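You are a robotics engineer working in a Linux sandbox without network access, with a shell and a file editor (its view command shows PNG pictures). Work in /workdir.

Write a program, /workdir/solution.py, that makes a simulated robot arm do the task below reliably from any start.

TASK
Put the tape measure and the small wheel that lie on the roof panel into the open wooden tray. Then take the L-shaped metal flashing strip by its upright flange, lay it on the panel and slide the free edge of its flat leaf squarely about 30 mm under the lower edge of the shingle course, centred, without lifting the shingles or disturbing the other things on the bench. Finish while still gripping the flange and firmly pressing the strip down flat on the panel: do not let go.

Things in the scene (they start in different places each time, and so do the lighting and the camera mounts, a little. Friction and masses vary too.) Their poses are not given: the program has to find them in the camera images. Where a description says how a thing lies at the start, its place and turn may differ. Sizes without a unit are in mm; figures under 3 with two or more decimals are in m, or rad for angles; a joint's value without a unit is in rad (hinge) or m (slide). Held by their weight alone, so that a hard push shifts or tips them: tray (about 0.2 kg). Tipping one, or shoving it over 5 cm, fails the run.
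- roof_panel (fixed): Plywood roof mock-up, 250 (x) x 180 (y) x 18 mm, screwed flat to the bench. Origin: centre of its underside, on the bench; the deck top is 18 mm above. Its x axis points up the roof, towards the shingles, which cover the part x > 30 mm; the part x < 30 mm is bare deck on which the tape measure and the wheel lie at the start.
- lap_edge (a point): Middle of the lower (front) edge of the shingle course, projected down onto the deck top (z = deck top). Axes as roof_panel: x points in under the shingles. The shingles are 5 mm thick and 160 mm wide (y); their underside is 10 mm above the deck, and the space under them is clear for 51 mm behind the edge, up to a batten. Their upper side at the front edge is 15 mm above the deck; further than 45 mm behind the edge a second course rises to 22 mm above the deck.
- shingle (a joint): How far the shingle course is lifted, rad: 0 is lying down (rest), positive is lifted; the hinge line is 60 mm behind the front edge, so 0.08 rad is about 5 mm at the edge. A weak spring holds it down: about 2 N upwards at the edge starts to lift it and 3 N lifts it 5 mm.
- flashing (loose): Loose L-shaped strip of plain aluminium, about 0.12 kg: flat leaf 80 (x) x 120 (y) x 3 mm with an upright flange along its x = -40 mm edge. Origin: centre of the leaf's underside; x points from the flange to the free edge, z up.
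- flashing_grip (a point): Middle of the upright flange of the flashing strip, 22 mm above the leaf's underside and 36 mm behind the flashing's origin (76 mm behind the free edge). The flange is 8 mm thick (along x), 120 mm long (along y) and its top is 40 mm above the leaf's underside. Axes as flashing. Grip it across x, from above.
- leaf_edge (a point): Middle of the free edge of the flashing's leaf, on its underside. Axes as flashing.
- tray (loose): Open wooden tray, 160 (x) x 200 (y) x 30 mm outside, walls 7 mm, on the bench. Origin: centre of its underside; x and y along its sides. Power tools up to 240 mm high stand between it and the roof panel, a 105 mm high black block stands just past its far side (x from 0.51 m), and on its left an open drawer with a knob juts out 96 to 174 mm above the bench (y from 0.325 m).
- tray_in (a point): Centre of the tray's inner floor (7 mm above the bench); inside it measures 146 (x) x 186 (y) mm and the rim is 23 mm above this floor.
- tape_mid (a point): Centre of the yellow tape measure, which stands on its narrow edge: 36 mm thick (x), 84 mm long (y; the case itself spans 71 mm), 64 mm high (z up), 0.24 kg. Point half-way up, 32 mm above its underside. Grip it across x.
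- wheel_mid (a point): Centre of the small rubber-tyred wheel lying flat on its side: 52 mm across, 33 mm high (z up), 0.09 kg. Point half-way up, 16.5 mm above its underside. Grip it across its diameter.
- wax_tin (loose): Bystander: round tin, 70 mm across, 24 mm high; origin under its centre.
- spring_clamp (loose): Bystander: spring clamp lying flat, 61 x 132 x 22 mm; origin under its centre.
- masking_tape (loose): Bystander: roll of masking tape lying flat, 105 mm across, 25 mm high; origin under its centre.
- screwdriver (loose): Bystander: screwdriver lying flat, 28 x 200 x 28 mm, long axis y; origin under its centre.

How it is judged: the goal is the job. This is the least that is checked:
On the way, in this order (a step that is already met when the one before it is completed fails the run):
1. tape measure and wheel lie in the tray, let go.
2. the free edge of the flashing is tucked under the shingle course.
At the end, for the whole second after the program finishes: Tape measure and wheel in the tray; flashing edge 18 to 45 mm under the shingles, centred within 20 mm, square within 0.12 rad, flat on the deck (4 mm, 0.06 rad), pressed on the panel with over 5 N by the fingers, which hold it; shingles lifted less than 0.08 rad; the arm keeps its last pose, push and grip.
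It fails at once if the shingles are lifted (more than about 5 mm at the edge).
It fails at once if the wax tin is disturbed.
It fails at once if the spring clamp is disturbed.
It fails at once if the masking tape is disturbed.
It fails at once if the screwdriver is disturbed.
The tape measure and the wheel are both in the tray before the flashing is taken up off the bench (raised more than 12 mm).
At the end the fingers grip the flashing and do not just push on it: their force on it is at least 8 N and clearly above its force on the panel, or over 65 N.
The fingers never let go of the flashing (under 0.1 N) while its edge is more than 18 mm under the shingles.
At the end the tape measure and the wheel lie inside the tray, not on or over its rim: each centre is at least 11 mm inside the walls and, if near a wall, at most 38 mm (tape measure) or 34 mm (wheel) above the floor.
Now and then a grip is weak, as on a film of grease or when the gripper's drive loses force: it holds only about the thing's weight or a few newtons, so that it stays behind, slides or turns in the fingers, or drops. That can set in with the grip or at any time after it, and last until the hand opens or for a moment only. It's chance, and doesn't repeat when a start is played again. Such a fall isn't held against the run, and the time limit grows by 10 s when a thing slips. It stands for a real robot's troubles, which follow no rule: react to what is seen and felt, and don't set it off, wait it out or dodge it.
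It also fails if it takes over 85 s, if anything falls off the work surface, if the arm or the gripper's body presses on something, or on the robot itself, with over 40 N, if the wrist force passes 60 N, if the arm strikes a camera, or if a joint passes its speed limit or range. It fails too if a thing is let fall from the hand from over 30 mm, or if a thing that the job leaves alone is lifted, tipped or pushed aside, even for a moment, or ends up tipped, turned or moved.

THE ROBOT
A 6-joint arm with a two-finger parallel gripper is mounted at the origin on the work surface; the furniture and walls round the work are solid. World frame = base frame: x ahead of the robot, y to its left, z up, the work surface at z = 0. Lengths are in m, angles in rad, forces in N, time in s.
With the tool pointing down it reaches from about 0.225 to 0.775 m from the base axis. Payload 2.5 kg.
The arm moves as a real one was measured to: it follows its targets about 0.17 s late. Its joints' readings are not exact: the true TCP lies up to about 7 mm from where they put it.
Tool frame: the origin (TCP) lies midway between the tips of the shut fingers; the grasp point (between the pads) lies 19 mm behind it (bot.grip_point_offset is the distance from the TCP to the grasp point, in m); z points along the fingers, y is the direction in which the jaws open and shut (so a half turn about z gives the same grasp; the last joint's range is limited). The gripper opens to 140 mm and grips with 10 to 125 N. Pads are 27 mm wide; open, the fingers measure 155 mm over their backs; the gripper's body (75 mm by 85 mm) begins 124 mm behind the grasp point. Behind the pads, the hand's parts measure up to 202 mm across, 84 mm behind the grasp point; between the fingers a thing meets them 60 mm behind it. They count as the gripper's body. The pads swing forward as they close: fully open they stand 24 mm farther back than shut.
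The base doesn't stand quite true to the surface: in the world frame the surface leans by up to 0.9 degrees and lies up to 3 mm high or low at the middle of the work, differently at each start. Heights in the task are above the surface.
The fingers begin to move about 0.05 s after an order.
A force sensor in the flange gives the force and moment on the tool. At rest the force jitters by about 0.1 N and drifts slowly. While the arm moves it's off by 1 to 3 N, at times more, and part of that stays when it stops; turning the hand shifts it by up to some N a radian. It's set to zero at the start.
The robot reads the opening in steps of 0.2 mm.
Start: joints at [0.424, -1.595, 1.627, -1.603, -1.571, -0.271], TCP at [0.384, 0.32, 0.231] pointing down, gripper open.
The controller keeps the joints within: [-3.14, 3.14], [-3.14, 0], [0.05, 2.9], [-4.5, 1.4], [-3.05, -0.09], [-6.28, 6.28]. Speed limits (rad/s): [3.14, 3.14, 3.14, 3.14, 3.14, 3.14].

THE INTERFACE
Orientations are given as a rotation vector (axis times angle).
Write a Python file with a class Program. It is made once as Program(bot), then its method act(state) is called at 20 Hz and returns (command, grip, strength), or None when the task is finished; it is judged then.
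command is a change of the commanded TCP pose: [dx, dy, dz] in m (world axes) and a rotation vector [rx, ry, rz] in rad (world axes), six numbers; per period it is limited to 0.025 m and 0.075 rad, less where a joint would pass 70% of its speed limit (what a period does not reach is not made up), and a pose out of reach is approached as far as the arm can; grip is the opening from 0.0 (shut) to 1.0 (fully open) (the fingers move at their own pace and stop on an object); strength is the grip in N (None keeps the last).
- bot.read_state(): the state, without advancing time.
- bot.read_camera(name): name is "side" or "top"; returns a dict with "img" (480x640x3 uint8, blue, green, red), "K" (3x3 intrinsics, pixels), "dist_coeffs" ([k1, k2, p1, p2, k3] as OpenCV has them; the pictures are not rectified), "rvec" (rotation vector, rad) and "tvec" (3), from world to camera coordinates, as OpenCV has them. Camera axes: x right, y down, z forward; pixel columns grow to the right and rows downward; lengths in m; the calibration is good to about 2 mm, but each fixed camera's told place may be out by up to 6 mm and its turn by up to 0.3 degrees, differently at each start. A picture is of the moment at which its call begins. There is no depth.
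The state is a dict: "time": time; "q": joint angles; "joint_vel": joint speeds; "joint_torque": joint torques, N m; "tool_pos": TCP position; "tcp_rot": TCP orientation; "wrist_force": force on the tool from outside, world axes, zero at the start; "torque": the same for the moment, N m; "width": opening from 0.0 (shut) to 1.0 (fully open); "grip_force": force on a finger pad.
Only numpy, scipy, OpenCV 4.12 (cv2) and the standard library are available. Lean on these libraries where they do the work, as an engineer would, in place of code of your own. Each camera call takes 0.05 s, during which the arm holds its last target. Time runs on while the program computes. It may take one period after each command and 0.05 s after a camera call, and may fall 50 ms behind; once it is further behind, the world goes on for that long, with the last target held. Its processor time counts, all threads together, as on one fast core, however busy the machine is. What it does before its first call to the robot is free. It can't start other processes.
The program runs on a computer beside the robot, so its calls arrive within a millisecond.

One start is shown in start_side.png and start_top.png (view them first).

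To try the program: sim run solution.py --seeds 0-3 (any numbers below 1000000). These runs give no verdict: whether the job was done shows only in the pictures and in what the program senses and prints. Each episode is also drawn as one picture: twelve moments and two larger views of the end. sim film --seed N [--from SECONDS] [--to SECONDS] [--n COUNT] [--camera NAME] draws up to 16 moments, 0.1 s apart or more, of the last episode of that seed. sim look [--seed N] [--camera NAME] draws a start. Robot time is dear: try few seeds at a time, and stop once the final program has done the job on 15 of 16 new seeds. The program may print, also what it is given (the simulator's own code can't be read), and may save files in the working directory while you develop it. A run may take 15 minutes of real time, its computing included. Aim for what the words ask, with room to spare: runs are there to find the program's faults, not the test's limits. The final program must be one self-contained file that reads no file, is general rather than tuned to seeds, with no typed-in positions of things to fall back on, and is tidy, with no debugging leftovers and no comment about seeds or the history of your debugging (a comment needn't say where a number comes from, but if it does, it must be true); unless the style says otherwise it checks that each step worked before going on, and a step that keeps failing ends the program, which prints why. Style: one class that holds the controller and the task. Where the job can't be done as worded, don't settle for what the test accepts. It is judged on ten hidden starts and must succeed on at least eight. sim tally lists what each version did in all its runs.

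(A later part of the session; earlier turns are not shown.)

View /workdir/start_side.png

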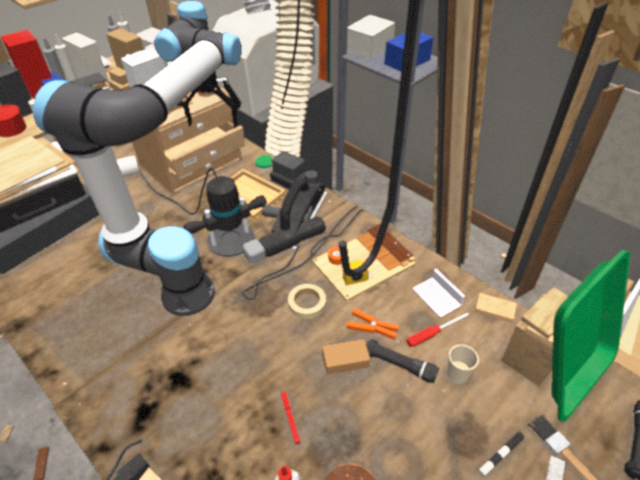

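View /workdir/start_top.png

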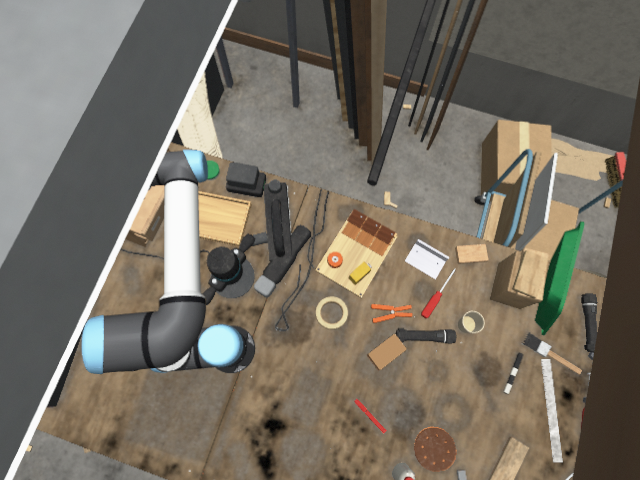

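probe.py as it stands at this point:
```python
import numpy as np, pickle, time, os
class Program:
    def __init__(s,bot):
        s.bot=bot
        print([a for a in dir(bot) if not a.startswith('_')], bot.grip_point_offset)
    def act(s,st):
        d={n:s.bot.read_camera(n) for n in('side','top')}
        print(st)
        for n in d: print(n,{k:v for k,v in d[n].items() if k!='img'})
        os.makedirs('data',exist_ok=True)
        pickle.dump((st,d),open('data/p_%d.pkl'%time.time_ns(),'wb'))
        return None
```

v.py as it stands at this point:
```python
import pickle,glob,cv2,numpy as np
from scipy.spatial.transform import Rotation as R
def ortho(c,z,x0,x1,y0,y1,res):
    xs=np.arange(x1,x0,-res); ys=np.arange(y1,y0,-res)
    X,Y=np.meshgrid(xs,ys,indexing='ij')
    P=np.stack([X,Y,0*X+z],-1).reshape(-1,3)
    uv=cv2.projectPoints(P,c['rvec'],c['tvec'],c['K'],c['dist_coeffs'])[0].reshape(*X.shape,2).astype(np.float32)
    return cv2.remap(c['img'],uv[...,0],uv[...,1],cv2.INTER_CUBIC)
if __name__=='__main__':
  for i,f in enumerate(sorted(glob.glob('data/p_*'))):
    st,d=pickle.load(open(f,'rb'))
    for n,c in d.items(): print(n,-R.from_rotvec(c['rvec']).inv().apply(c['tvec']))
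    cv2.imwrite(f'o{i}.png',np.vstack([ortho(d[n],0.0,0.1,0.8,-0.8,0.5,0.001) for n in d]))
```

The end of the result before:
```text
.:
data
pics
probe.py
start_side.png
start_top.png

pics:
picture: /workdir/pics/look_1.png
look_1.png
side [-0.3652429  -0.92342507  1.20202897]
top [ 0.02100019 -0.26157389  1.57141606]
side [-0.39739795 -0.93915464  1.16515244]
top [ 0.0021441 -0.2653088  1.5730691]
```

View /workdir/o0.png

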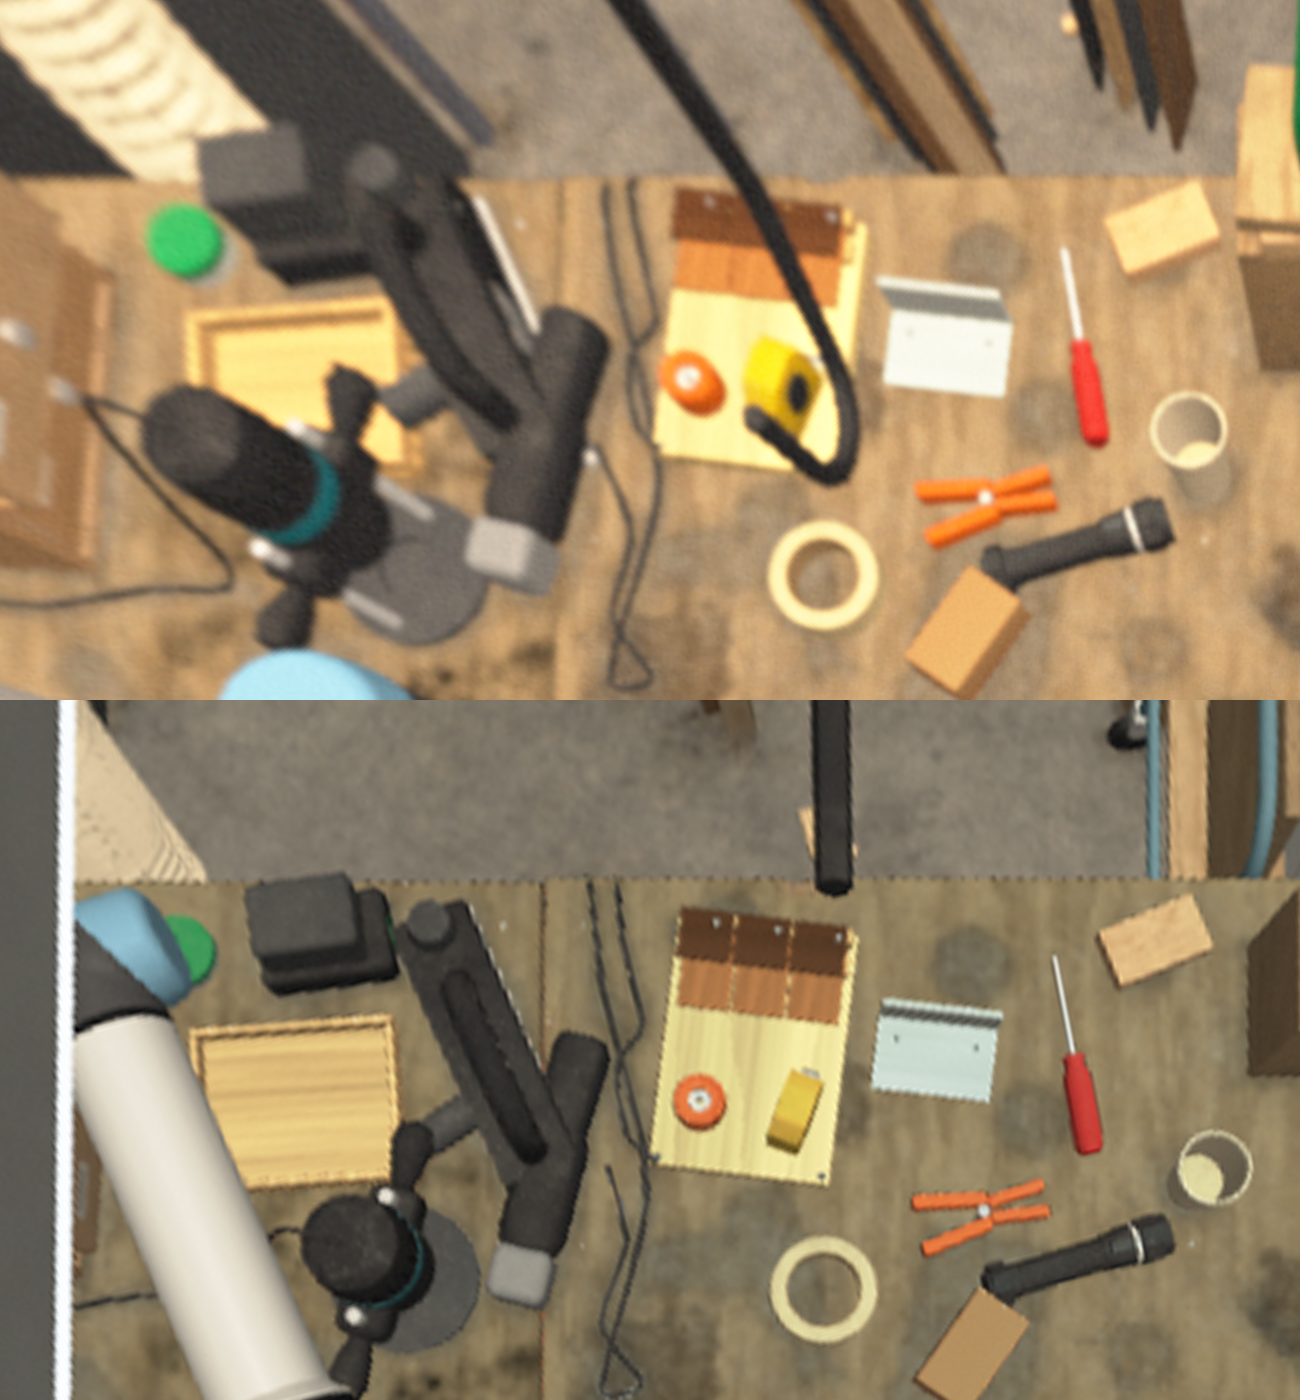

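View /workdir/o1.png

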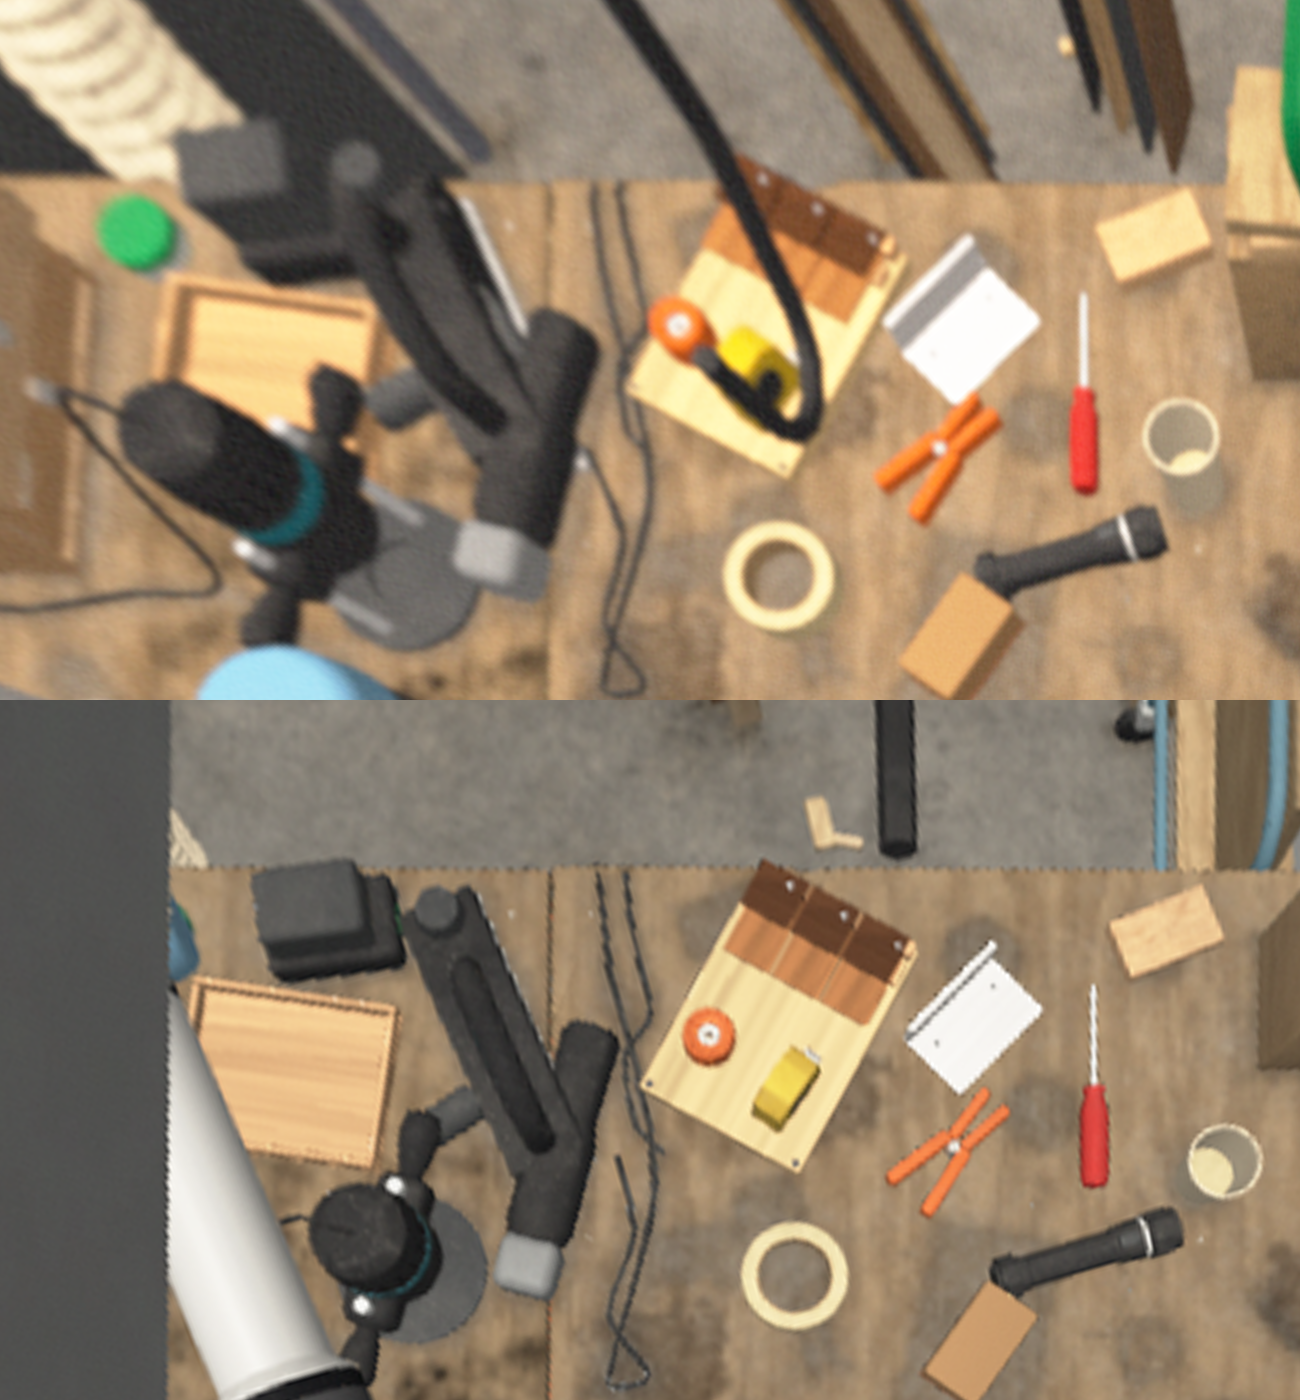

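```bash
cd /workdir; sed -i '/print/d' probe.py; sim run probe.py --seeds 2-15 >/dev/null; cat > v2.py <<'E'
from v import *
fs=sorted(glob.glob('data/p_*'))
for n in('top','side'):
  ims=[ortho(pickle.load(open(f,'rb'))[1][n],0.0,0.15,0.7,-0.7,0.4,0.0022) for f in fs]
  cv2.imwrite(f'all_{n}.png',np.vstack([np.hstack(ims[i:i+3]) for i in range(0,15,3)]))
E
python3 v2.py
```

View /workdir/all_top.png

View /workdir/all_side.png

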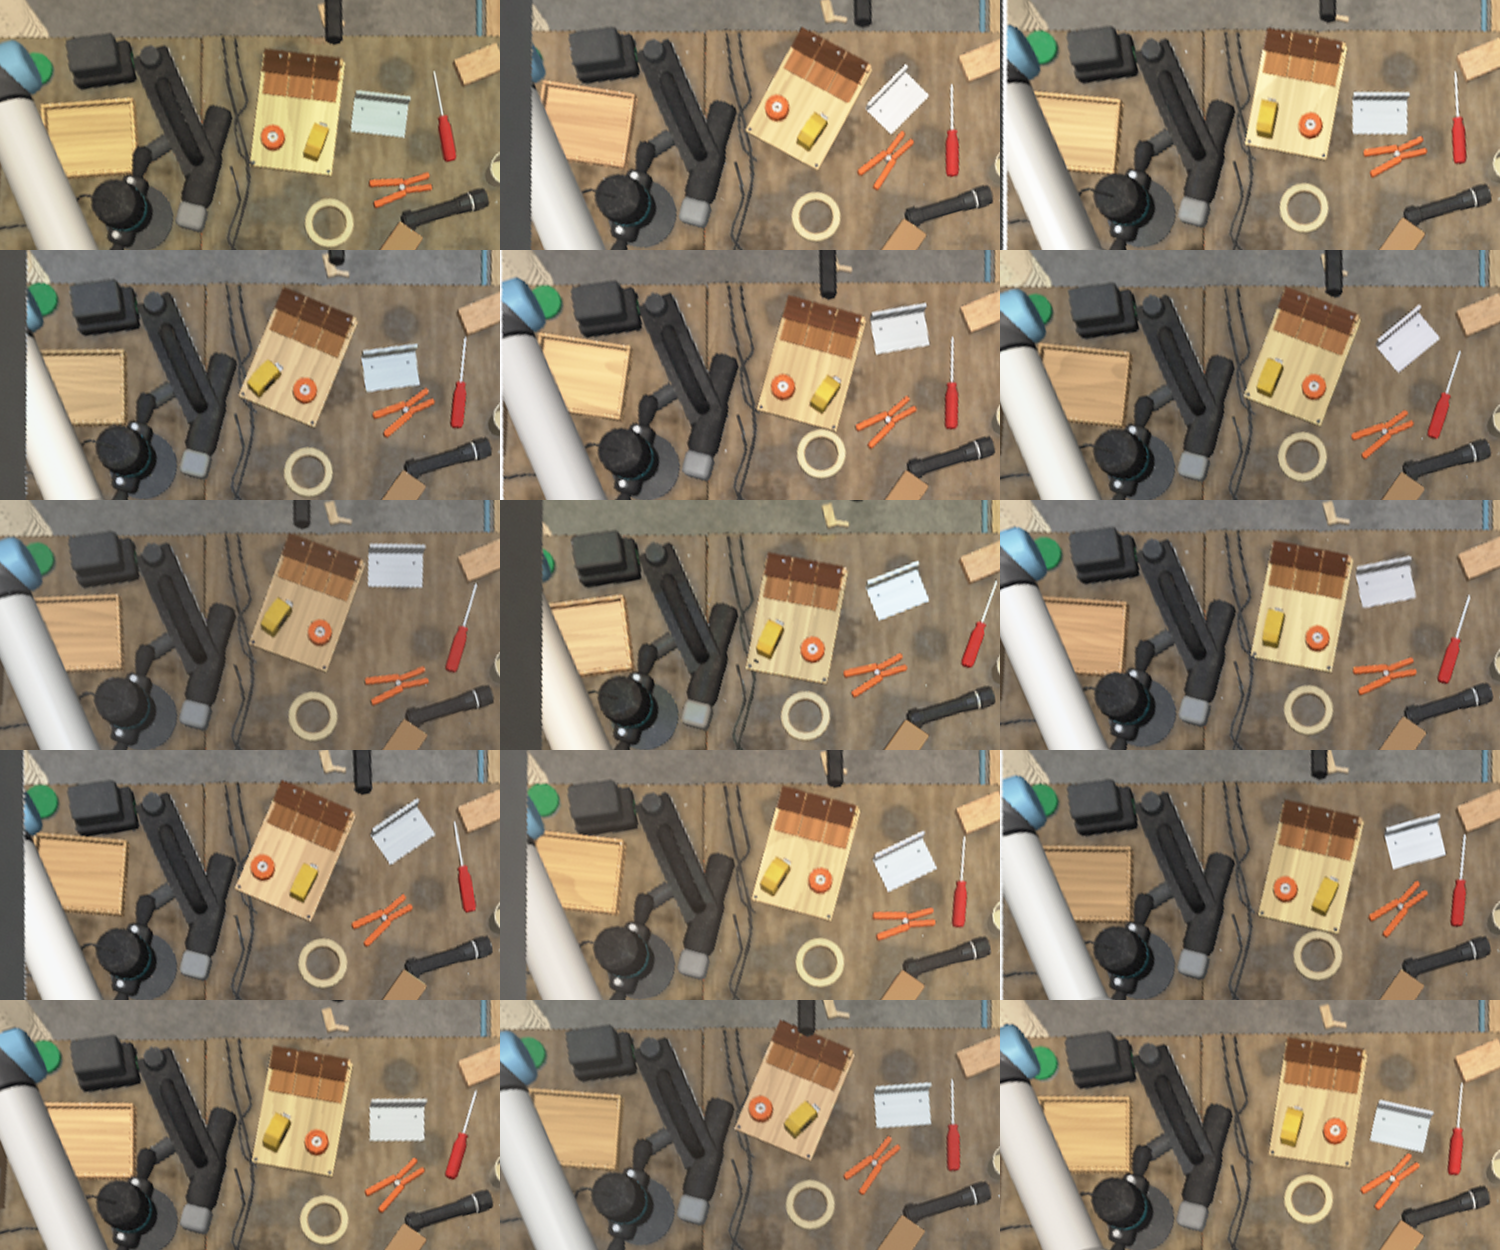

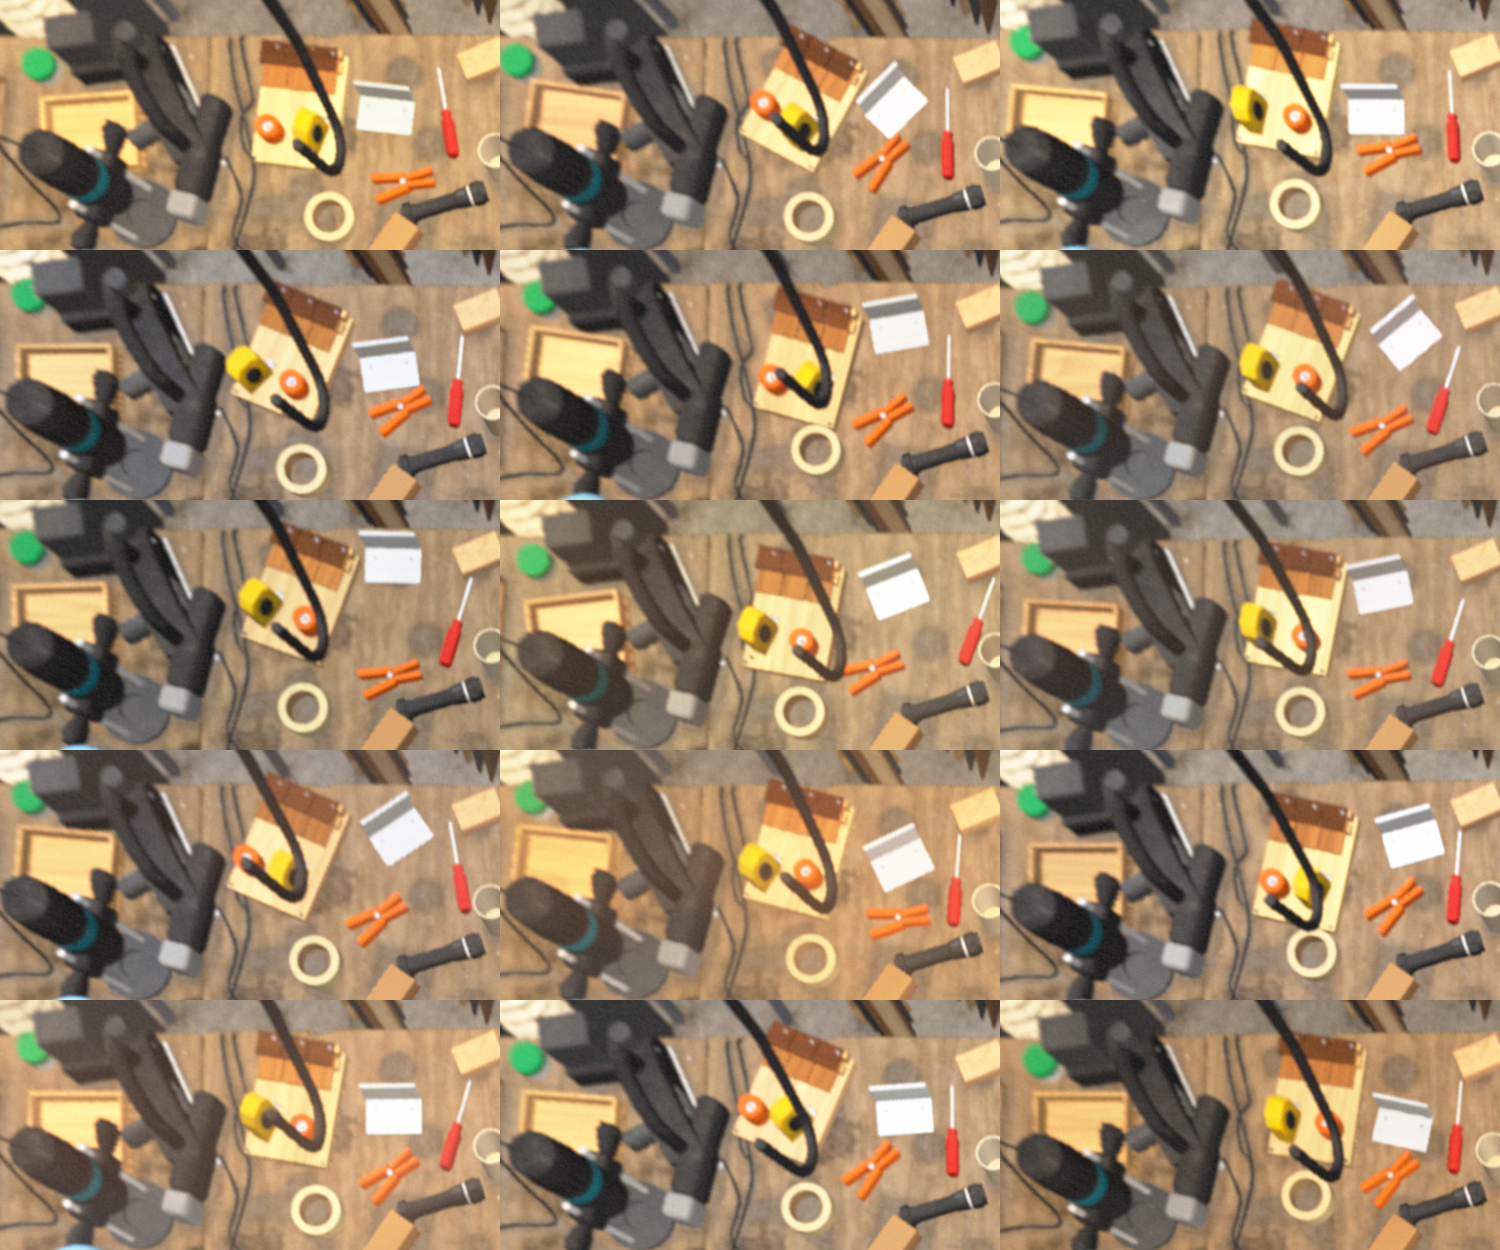

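```bash
cd /workdir; cat > probe2.py <<'E'
import numpy as np, pickle, time, os
from scipy.spatial.transform import Rotation as R
def down(yaw): return R.from_euler('z',yaw)*R.from_rotvec([np.pi,0,0])
class Program:
    def __init__(s,bot):
        s.bot=bot; s.g=s.run(); s.grip=1.0; s.log=[]; s.shots=[]
    def act(s,st):
        s.st=st; s.log.append((st,getattr(s,'p',None)))
        try: c=next(s.g)
        except StopIteration:
            pickle.dump((s.shots,s.log),open('data/q_%d.pkl'%time.time_ns(),'wb')); return None
        return c,s.grip,40
    def move(s,p,r,v=0.4,w=1.2):
        p=np.array(p);p0,r0=s.p,s.r; rv=(r*r0.inv()).as_rotvec()
        n=int(max(np.linalg.norm(p-p0)/v,np.linalg.norm(rv)/w,0.3)*1.5*20)+1
        for i in range(1,n+1):
            u=i/n;u=u*u*(3-2*u)
            pn=p0+u*(p-p0);rn=R.from_rotvec(u*rv)*r0
            c=np.r_[pn-s.p,(rn*s.r.inv()).as_rotvec()];s.p,s.r=pn,rn
            yield c
    def wait(s,t):
        for i in range(int(t*20)): yield np.zeros(6)
    def shot(s):
        s.shots.append((s.bot.read_state(),{n:s.bot.read_camera(n) for n in('side','top')}))
        print(s.st['time'],s.st['tool_pos']-s.p,s.st['q'].round(2),s.st['width'],s.st['wrist_force'].round(1))
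    def run(s):
        s.p=s.st['tool_pos'].copy(); s.r=R.from_rotvec(s.st['tcp_rot'])
        s.shot()
        yield from s.move([.384,.30,.32],s.r)
        yield from s.move([.40,-.25,.32],down(0))
        yield from s.wait(.4); s.shot()
        for p,y in(([.40,-.25,.12],0),([.33,-.42,.10],0),([.33,-.42,.10],-1.57),([.45,-.42,.10],-1.57),([.5,-.25,.12],-1.57)):
            s.grip=1.
            yield from s.move(p,down(y)); yield from s.wait(.4); s.shot()
            s.grip=0.
            yield from s.wait(1.2); s.shot()
E
sim run probe2.py --seeds 0; cat > v3.py <<'E'
from v import *
shots,log=pickle.load(open(sorted(glob.glob('data/q_*'))[-1],'rb'))
rows=[]
for n in('side','top'):
  ims=[]
  for st,d in shots[2:]:
    c=d[n];uv=cv2.projectPoints(st['tool_pos'][None],c['rvec'],c['tvec'],c['K'],c['dist_coeffs'])[0].ravel()
    u,v=uv.round().astype(int)
    im=cv2.resize(c['img'][v-70:v+20,u-40:u+40],None,fx=4,fy=4,interpolation=cv2.INTER_CUBIC)
    cv2.circle(im,(int((uv[0]-u+40.5)*4),int((uv[1]-v+70.5)*4)),2,(0,255,0),-1)
    ims.append(im)
  rows+= [np.hstack(ims[0::2]),np.hstack(ims[1::2])]
cv2.imwrite('g.png',np.vstack(rows))
cv2.imwrite('g2.png',np.vstack([np.hstack([shots[i][1][n]['img'] for n in('side','top')]) for i in (1,4)]))
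print([(round(s['time'],2),round(s['width'],3),round(s['grip_force'],1)) for s,_ in log[90:150]])
E
python3 v3.py
```

View /workdir/g.png

View /workdir/g2.png

```text
seed 0: stopped at 1.89 s: the arm or the gripper's body pressed on something with over 40 N (arm upper on machine_pile_c6) (1.89 s)
  peaks (forces smoothed over 0.04 s; joint_speed as a share of its limit): {'wrist_N': 2.24, 'joint_speed': 0.32}
  printed:
    0.0 [0. 0. 0.] [ 0.42 -1.59  1.63 -1.6  -1.57 -0.27] 1.0003499999999999 [0. 0. 0.]
seed 0 drawn, picture: /workdir/pics/film_17_0.png
1 run
Traceback (most recent call last):
  File "/workdir/v3.py", line 2, in <module>
    shots,log=pickle.load(open(sorted(glob.glob('data/q_*'))[-1],'rb'))
                               ~~~~~~~~~~~~~~~~~~~~~~~~~~~~~^^^^
IndexError: list index out of range
```

```text
The path /workdir/g.png does not exist. Please provide a valid path.
```

```text
The path /workdir/g2.png does not exist. Please provide a valid path.
```

View /workdir/pics/film_17_0.png

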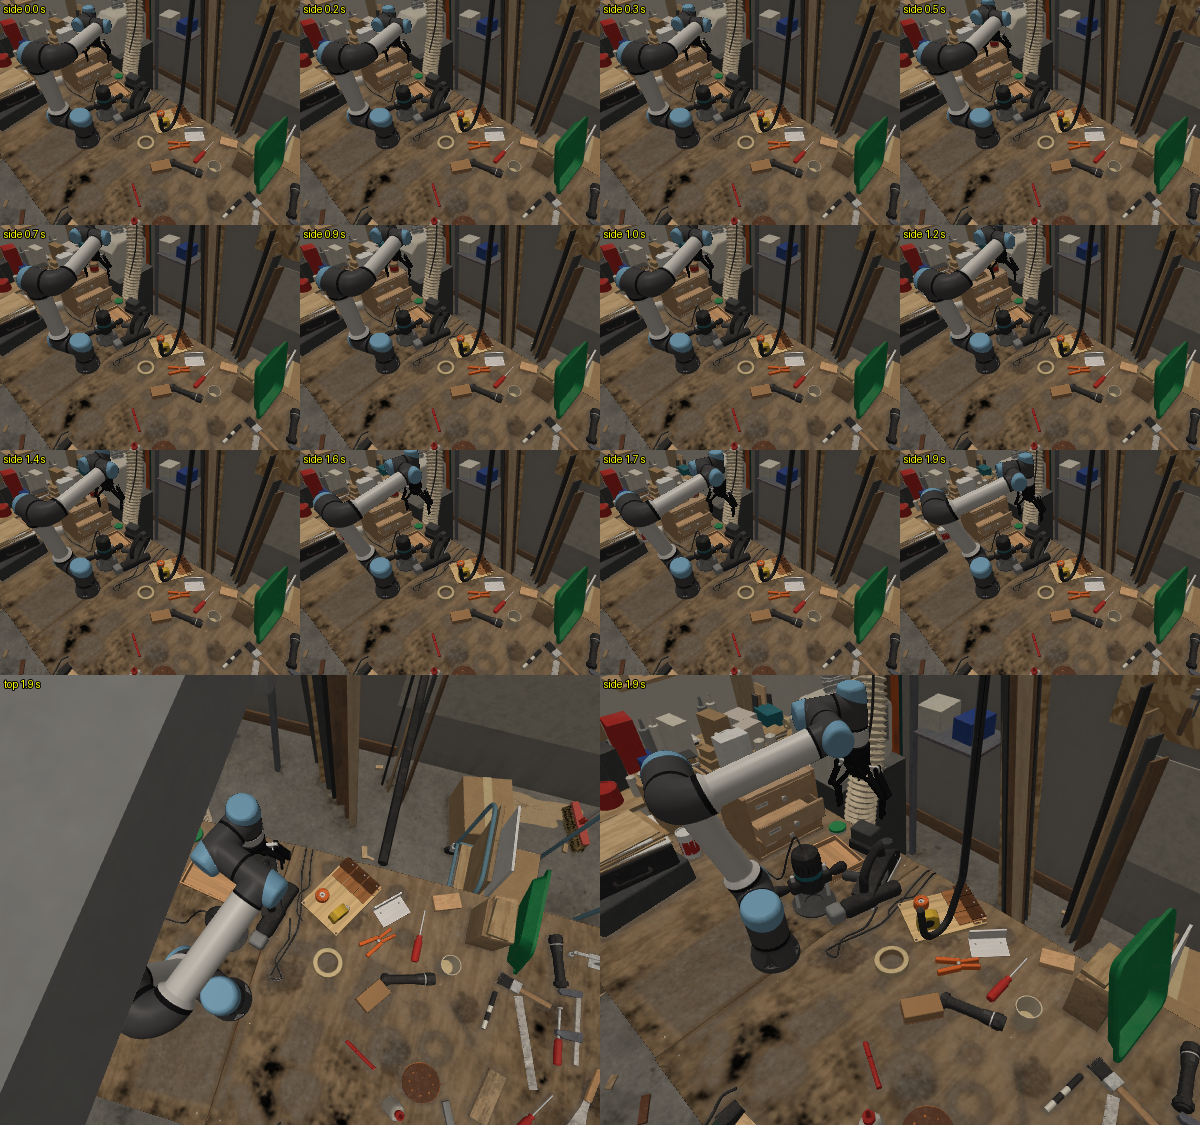

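```bash
cd /workdir; sim look --seed 0 --camera foo; sim film --seed 0 --from 1.85 --to 1.9 --n 1 --camera side;  sim film --seed 0 --from 1.85 --to 1.9 --n 1 --camera top; ls pics; python3 -c "
import cv2,pickle,glob,numpy as np
st,d=pickle.load(open(sorted(glob.glob('data/p_*'))[0],'rb'))
a=cv2.resize(d['side']['img'][0:340,0:340],None,fx=2.6,fy=2.6,interpolation=cv2.INTER_CUBIC)
b=cv2.resize(d['top']['img'][140:480,0:340],None,fx=2.6,fy=2.6,interpolation=cv2.INTER_CUBIC)
cv2.imwrite('z.png',np.hstack([a,b]))"
```

View /workdir/z.png

```text
picture: /workdir/pics/part_0_0.png
picture: /workdir/pics/part_1_0.png
film_17_0.png
look_1.png
part_0_0.png
part_1_0.png
refused: cameras: side, top
```

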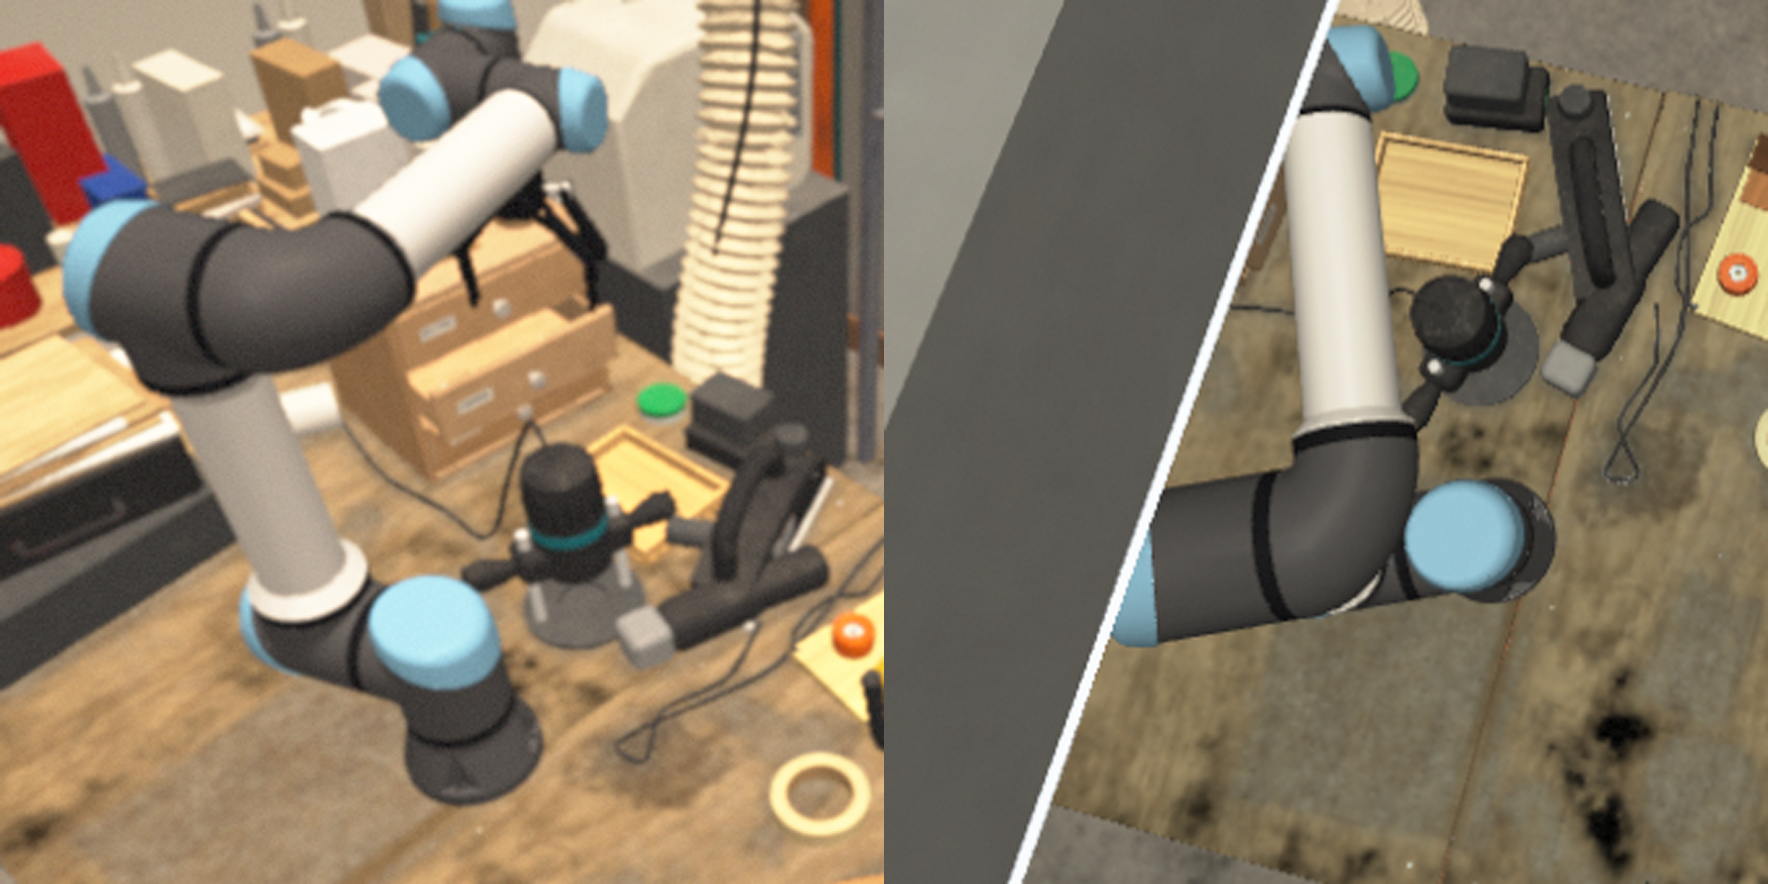

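View /workdir/pics/part_0_0.png

View /workdir/pics/part_1_0.png

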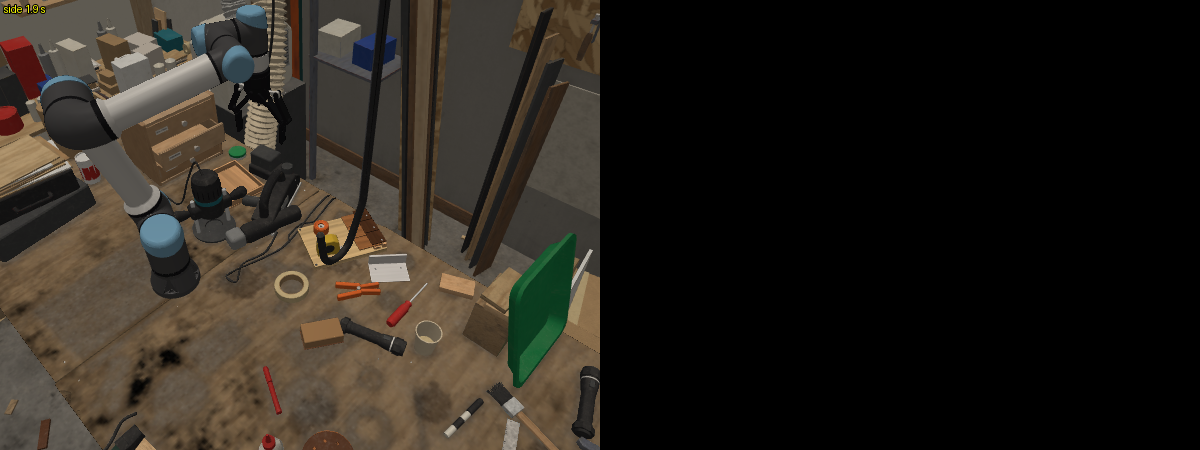

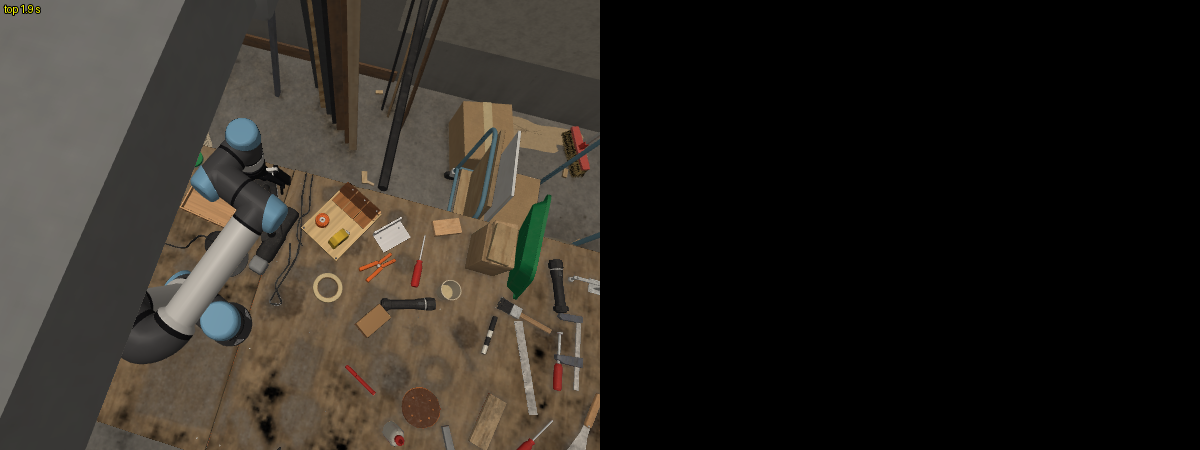

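```bash
cd /workdir; cat > kin.py <<'E'
import numpy as np,cv2
from scipy.spatial.transform import Rotation as R
from scipy.optimize import least_squares
d=[.1625,0,0,.1333,.0997,.0996];a=[0,-.425,-.3922,0,0,0];al=[np.pi/2,0,0,np.pi/2,-np.pi/2,0]
def fk(q,L=0.):
    T=np.diag([-1.,-1,1,1]);Ts=[]
    for i in range(6):
        c,s,ca,sa=np.cos(q[i]),np.sin(q[i]),np.cos(al[i]),np.sin(al[i])
        T=T@np.array([[c,-s*ca,s*sa,a[i]*c],[s,c*ca,-c*sa,a[i]*s],[0,sa,ca,d[i]],[0,0,0,1]]);Ts.append(T)
    return Ts
def ray(c,uv):
    r=R.from_rotvec(c['rvec']).inv();o=-r.apply(c['tvec'])
    n=cv2.undistortPoints(np.array([[uv]],float),c['K'],c['dist_coeffs']).ravel()
    v=r.apply([*n,1]);return o,v/np.linalg.norm(v)
def tri(d,a,b):
    A=0;B=0
    for n,uv in(('side',a),('top',b)):
        o,v=ray(d[n],uv);M=np.eye(3)-np.outer(v,v);A=A+M;B=B+M@o
    p=np.linalg.solve(A,B);return p.round(3),round(np.linalg.norm(M@(p-o)),4)
E
python3 -c "
from kin import *
import pickle,glob
st,dd=pickle.load(open(sorted(glob.glob('data/p_*'))[0],'rb'))
T=fk(st['q'])[-1];print(T.round(4),st['tool_pos'],R.from_rotvec(st['tcp_rot']).as_matrix().round(3))
S=lambda u,v:((u+.5)/2.6-.5,(v+.5)/2.6-.5);Tp=lambda u,v:((u-884+.5)/2.6-.5,140+(v+.5)/2.6-.5)
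for n,s,t in(('near handle end',(472,577),(1414,420)),('near knob',(521,541),(1436,368)),('far handle',(660,505),(1517,248)),('motor top',(558,467),(1450,314)),('shoulder cap',(433,612),(1460,535)),('saw knob',(790,435),(1574,100)),('saw grey',(643,627),(1568,367)),('block',(735,393),(1487,72)),('saw cyl end',(812,565),(1660,215))):
  print(n,tri(dd,S(*s),Tp(*t)))
L=T[2,3]-st['tool_pos'][2]
for y in np.arange(.3,-.3,-.05):
  f=lambda q:np.r_[(fk(q)[-1]@[0,0,L,1])[:3]-[.39,y,.32],fk(q)[-1][:2,2],q[5]]
  print(round(y,2),least_squares(f,st['q']).x.round(2))
"
```

```text
[[ 0.6404 -0.7681  0.      0.3842]
 [-0.7681 -0.6404  0.      0.3195]
 [ 0.     -0.     -1.      0.475 ]
 [ 0.      0.      0.      1.    ]] [0.38403161 0.32020642 0.23120006] [[ 0.768  0.64   0.   ]
 [ 0.64  -0.768  0.   ]
 [ 0.     0.    -1.   ]]
near handle end (array([0.11 , 0.119, 0.111]), np.float64(0.0042))
near knob (array([0.174, 0.107, 0.13 ]), np.float64(0.0048))
far handle (array([0.343, 0.063, 0.099]), np.float64(0.0045))
motor top (array([0.227, 0.086, 0.22 ]), np.float64(0.0063))
shoulder cap (array([0.002, 0.004, 0.222]), np.float64(0.0079))
saw knob (array([0.551, 0.05 , 0.089]), np.float64(0.0057))
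saw grey (array([ 0.225, -0.03 ,  0.044]), np.float64(0.0057))
block (array([0.562, 0.168, 0.086]), np.float64(0.0076))
saw cyl end (array([ 0.449, -0.087,  0.021]), np.float64(0.0052))
0.3 [ 0.38 -1.6   1.4  -1.38 -1.57  0.  ]
0.25 [ 0.28 -1.67  1.47 -1.37 -1.57  0.  ]
0.2 [ 0.16 -1.73  1.52 -1.36 -1.57  0.  ]
0.15 [ 0.04 -1.78  1.56 -1.35 -1.57  0.  ]
0.1 [-0.09 -1.81  1.59 -1.34 -1.57  0.  ]
0.05 [-0.22 -1.84  1.6  -1.34 -1.57  0.  ]
0.0 [-0.35 -1.84  1.61 -1.34 -1.57  0.  ]
-0.05 [-0.47 -1.84  1.6  -1.34 -1.57  0.  ]
-0.1 [-0.59 -1.81  1.59 -1.34 -1.57  0.  ]
-0.15 [-0.69 -1.78  1.56 -1.35 -1.57  0.  ]
-0.2 [-0.78 -1.73  1.52 -1.36 -1.57  0.  ]
-0.25 [-0.86 -1.67  1.47 -1.37 -1.57  0.  ]
```

```bash
cd /workdir; cat > probe3.py <<'E'
import numpy as np, pickle, time, os
from scipy.spatial.transform import Rotation as R
exec(open('probe2.py').read().replace('class Program','class Base'))
class Program(Base):
    def run(s):
        s.p=s.st['tool_pos'].copy(); s.r=R.from_rotvec(s.st['tcp_rot'])
        yield from s.move([.384,.30,.32],s.r)
        for rad in (.60,.47,.36):
            P=lambda q1:R.from_euler('z',q1).apply([rad,.134,.32])
            yield from s.move(P(-.12),s.r); yield from s.wait(.3)
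            q1=-.12;tq=[];hit=False
            while q1>-.75:
                q1-=.004; pn=P(q1); c=np.r_[pn-s.p,0,0,0]; s.p=pn
                yield c
                tq.append(s.st['joint_torque'][0])
                if len(tq)>14 and abs(tq[-1]-np.median(tq[8:14]))>1.3: hit=True;break
            print(rad,hit,s.st['q'].round(3),np.round(tq[::6],1),np.round(tq[-6:],1))
            if hit:
                pn=P(q1+.03); c=np.r_[pn-s.p,0,0,0]; s.p=pn; yield c
            s.shot()
            if not hit: 
                return
            yield from s.move(P(-.12),s.r)
E
sim run probe3.py --seeds 0
```

```text
seed 0: stopped at 5.40 s: the arm or the gripper's body pressed on something with over 40 N (arm upper on machine_pile_c6) (5.4 s)
  peaks (forces smoothed over 0.04 s; joint_speed as a share of its limit): {'wrist_N': 1.45, 'joint_speed': 0.2}
seed 0 drawn, picture: /workdir/pics/film_18_0.png
1 run
```

```bash
cd /workdir; sim film --seed 0 --from 5.3 --to 5.4 --n 1 --camera side;  sim film --seed 0 --from 5.3 --to 5.4 --n 1 --camera top; python3 -c "
import cv2,glob,numpy as np,os
f=sorted(glob.glob('pics/part*'),key=os.path.getmtime)[-2:]
a=cv2.imread(f[0])[130:310,90:300];b=cv2.imread(f[1])[190:370,110:320]
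cv2.imwrite('z.png',cv2.resize(np.hstack([a,b]),None,fx=4,fy=4,interpolation=cv2.INTER_CUBIC)*1.6)"
```

View /workdir/z.png

```text
picture: /workdir/pics/part_2_0.png
picture: /workdir/pics/part_3_0.png
[ WARN:0@0.365] global loadsave.cpp:1063 imwrite_ Unsupported depth image for selected encoder is fallbacked to CV_8U.
```

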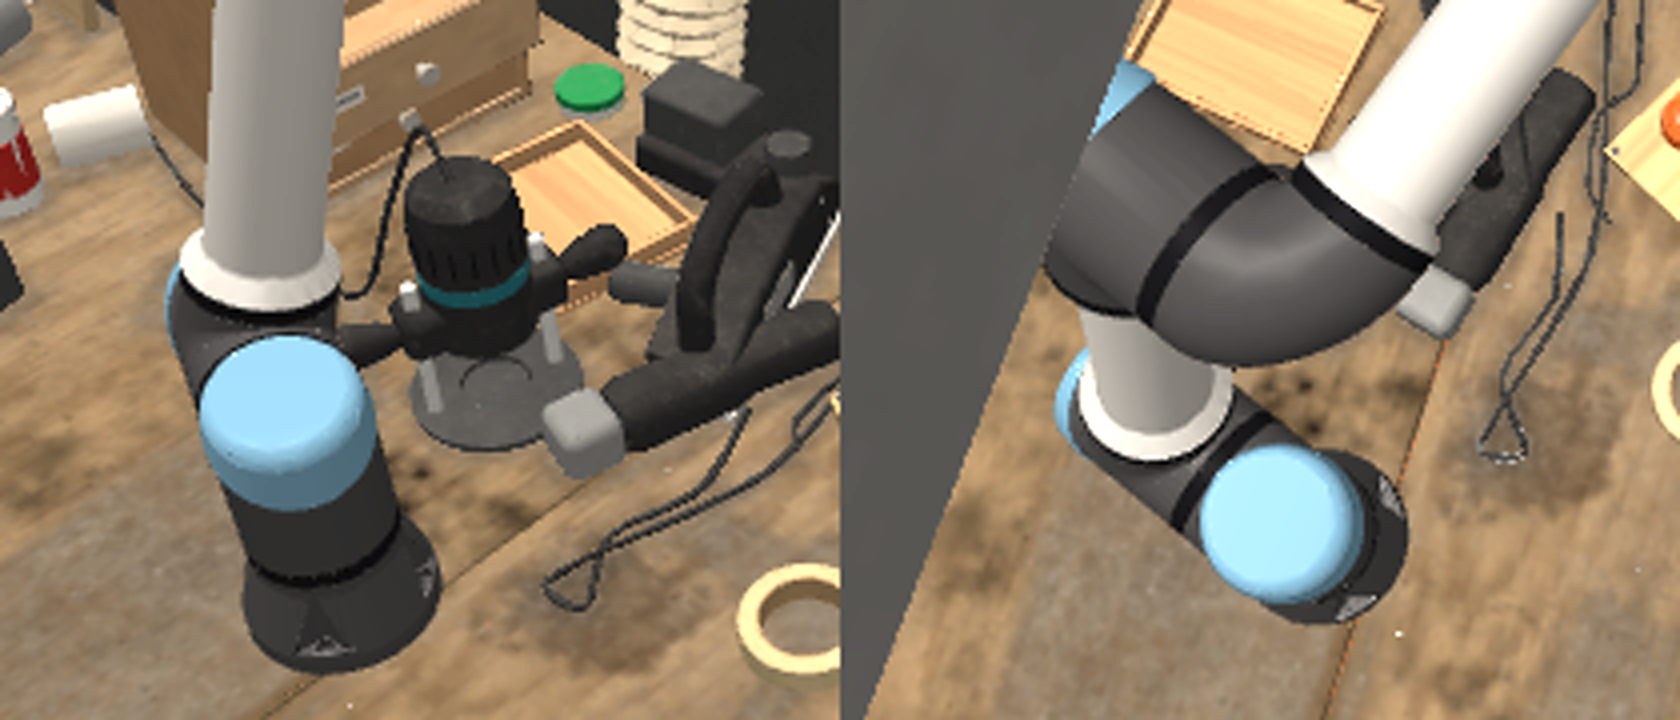

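```bash
cd /workdir; cat > probe3.py <<'E'
import numpy as np, pickle, time, os
from scipy.spatial.transform import Rotation as R
exec(open('probe2.py').read().replace('class Program','class Base'))
class Program(Base):
    def run(s):
        s.p=s.st['tool_pos'].copy(); s.r=R.from_rotvec(s.st['tcp_rot'])
        yield from s.move([.384,.30,.32],s.r)
        rad=.48
        P=lambda q1:R.from_euler('z',q1).apply([rad,.134,.32])
        yield from s.move(P(-.25),s.r); yield from s.wait(.3)
        q1=-.25
        while q1>-.9:
            q1-=.002 if q1>-.5 else .006; pn=P(q1); c=np.r_[pn-s.p,0,0,0]; s.p=pn
            yield c
            if q1<-.32: print(round(q1,3),s.st['q'][:2].round(4),s.st['joint_torque'][:2].round(1))
E
sim run probe3.py --seeds 1-2
```

```text
seed 1: stopped at 5.50 s: the arm or the gripper's body pressed on something with over 40 N (arm upper on machine_pile_c6) (5.5 s)
  peaks (forces smoothed over 0.04 s; joint_speed as a share of its limit): {'wrist_N': 1.44, 'joint_speed': 0.25}
  printed:
    -0.32 [-0.3138 -1.5816] [ -0.1 -22.5]
    -0.322 [-0.3158 -1.5816] [ -0.1 -22.5]
    -0.324 [-0.3178 -1.5816] [ -0.1 -22.5]
    -0.326 [-0.3198 -1.5816] [ -0.1 -22.5]
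    -0.328 [-0.3218 -1.5816] [ -0.1 -22.4]
    -0.33 [-0.3238 -1.5816] [ -0.1 -22.5]
    -0.332 [-0.3258 -1.5816] [ -0.1 -22.5]
    -0.334 [-0.3278 -1.5816] [ -0.1 -22.5]
    -0.336 [-0.3298 -1.5816] [ -0.1 -22.5]
    -0.338 [-0.3318 -1.5816] [ -0.1 -22.5]
    -0.34 [-0.3338 -1.5816] [ -0.1 -22.5]
    -0.342 [-0.3358 -1.5816] [ -0.1 -22.5]
    -0.344 [-0.3378 -1.5816] [ -0.1 -22.5]
    -0.346 [-0.3397 -1.5816] [ -0.1 -22.4]
    -0.348 [-0.3418 -1.5816] [ -0.1 -22.5]
    -0.35 [-0.3438 -1.5816] [ -0.1 -22.5]
    -0.352 [-0.3458 -1.5816] [ -0.1 -22.5]
    -0.354 [-0.3478 -1.5816] [ -0.1 -22.5]
    -0.356 [-0.3498 -1.5816] [ -0.1 -22.5]
    -0.358 [-0.3517 -1.5816] [ -0.1 -22.5]
    -0.36 [-0.3538 -1.5816] [ -0.1 -22.5]
    -0.362 [-0.3558 -1.5816] [ -0.1 -22.5]
    -0.364 [-0.3578 -1.5816] [ -0.1 -22.5]
    -0.366 [-0.3598 -1.5816] [ -0.1 -22.5]
    -0.368 [-0.3618 -1.5816] [ -0.1 -22.5]
    -0.37 [-0.3638 -1.5816] [ -0.1 -22.5]
    -0.372 [-0.3658 -1.5816] [ -0.1 -22.5]
    -0.374 [-0.3678 -1.5816] [ -0.1 -22.5]
    -0.376 [-0.3698 -1.5816] [ -0.  -22.5]
    -0.378 [-0.3718 -1.5816] [ -0.1 -22.5]
    -0.38 [-0.3738 -1.5816] [ -0.1 -22.5]
    -0.382 [-0.3758 -1.5816] [ -0.1 -22.5]
    -0.384 [-0.3778 -1.5816] [ -0.1 -22.5]
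    -0.386 [-0.3798 -1.5816] [ -0.5 -22.6]
    -0.388 [-0.3815 -1.5816] [ -4.7 -23. ]
seed 2: stopped at 5.55 s: the arm or the gripper's body pressed on something with over 40 N (arm upper on machine_pile_c6) (5.55 s)
  peaks (forces smoothed over 0.04 s; joint_speed as a share of its limit): {'wrist_N': 1.44, 'joint_speed': 0.25}
  printed:
    -0.32 [-0.3138 -1.5816] [ -0.3 -23. ]
    -0.322 [-0.3157 -1.5816] [ -0.3 -23. ]
    -0.324 [-0.3178 -1.5816] [ -0.3 -23. ]
    -0.326 [-0.3198 -1.5816] [ -0.3 -23. ]
    -0.328 [-0.3217 -1.5816] [ -0.3 -23. ]
    -0.33 [-0.3238 -1.5816] [ -0.3 -23. ]
    -0.332 [-0.3258 -1.5816] [ -0.3 -23. ]
    -0.334 [-0.3278 -1.5816] [ -0.2 -23. ]
    -0.336 [-0.3297 -1.5816] [ -0.3 -23. ]
    -0.338 [-0.3318 -1.5816] [ -0.3 -23. ]
    -0.34 [-0.3338 -1.5816] [ -0.3 -23. ]
    -0.342 [-0.3358 -1.5816] [ -0.3 -23. ]
    -0.344 [-0.3378 -1.5816] [ -0.3 -23. ]
    -0.346 [-0.3397 -1.5816] [ -0.3 -23. ]
    -0.348 [-0.3417 -1.5816] [ -0.3 -23. ]
    -0.35 [-0.3438 -1.5816] [ -0.3 -23. ]
    -0.352 [-0.3458 -1.5816] [ -0.3 -23. ]
    -0.354 [-0.3478 -1.5816] [ -0.3 -23. ]
    -0.356 [-0.3498 -1.5816] [ -0.3 -23. ]
    -0.358 [-0.3517 -1.5816] [ -0.3 -23. ]
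    -0.36 [-0.3537 -1.5816] [ -0.3 -23. ]
    -0.362 [-0.3558 -1.5816] [ -0.3 -23. ]
    -0.364 [-0.3577 -1.5816] [ -0.3 -23. ]
    -0.366 [-0.3598 -1.5816] [ -0.3 -23. ]
    -0.368 [-0.3618 -1.5816] [ -0.3 -23. ]
    -0.37 [-0.3638 -1.5816] [ -0.3 -23. ]
    -0.372 [-0.3658 -1.5816] [ -0.3 -23. ]
    -0.374 [-0.3678 -1.5815] [ -0.3 -23. ]
    -0.376 [-0.3698 -1.5816] [ -0.3 -22.9]
    -0.378 [-0.3717 -1.5816] [ -0.3 -23. ]
    -0.38 [-0.3738 -1.5816] [ -0.3 -23. ]
    -0.382 [-0.3757 -1.5816] [ -0.3 -23. ]
    -0.384 [-0.3778 -1.5816] [ -0.3 -22.9]
    -0.386 [-0.3798 -1.5816] [ -0.3 -23. ]
    -0.388 [-0.3818 -1.5816] [ -0.7 -23. ]
    -0.39 [-0.3835 -1.5816] [ -4.6 -23.5]
seed 1 drawn, picture: /workdir/pics/film_20_1.png
seed 2 drawn, picture: /workdir/pics/film_20_2.png
2 run
```

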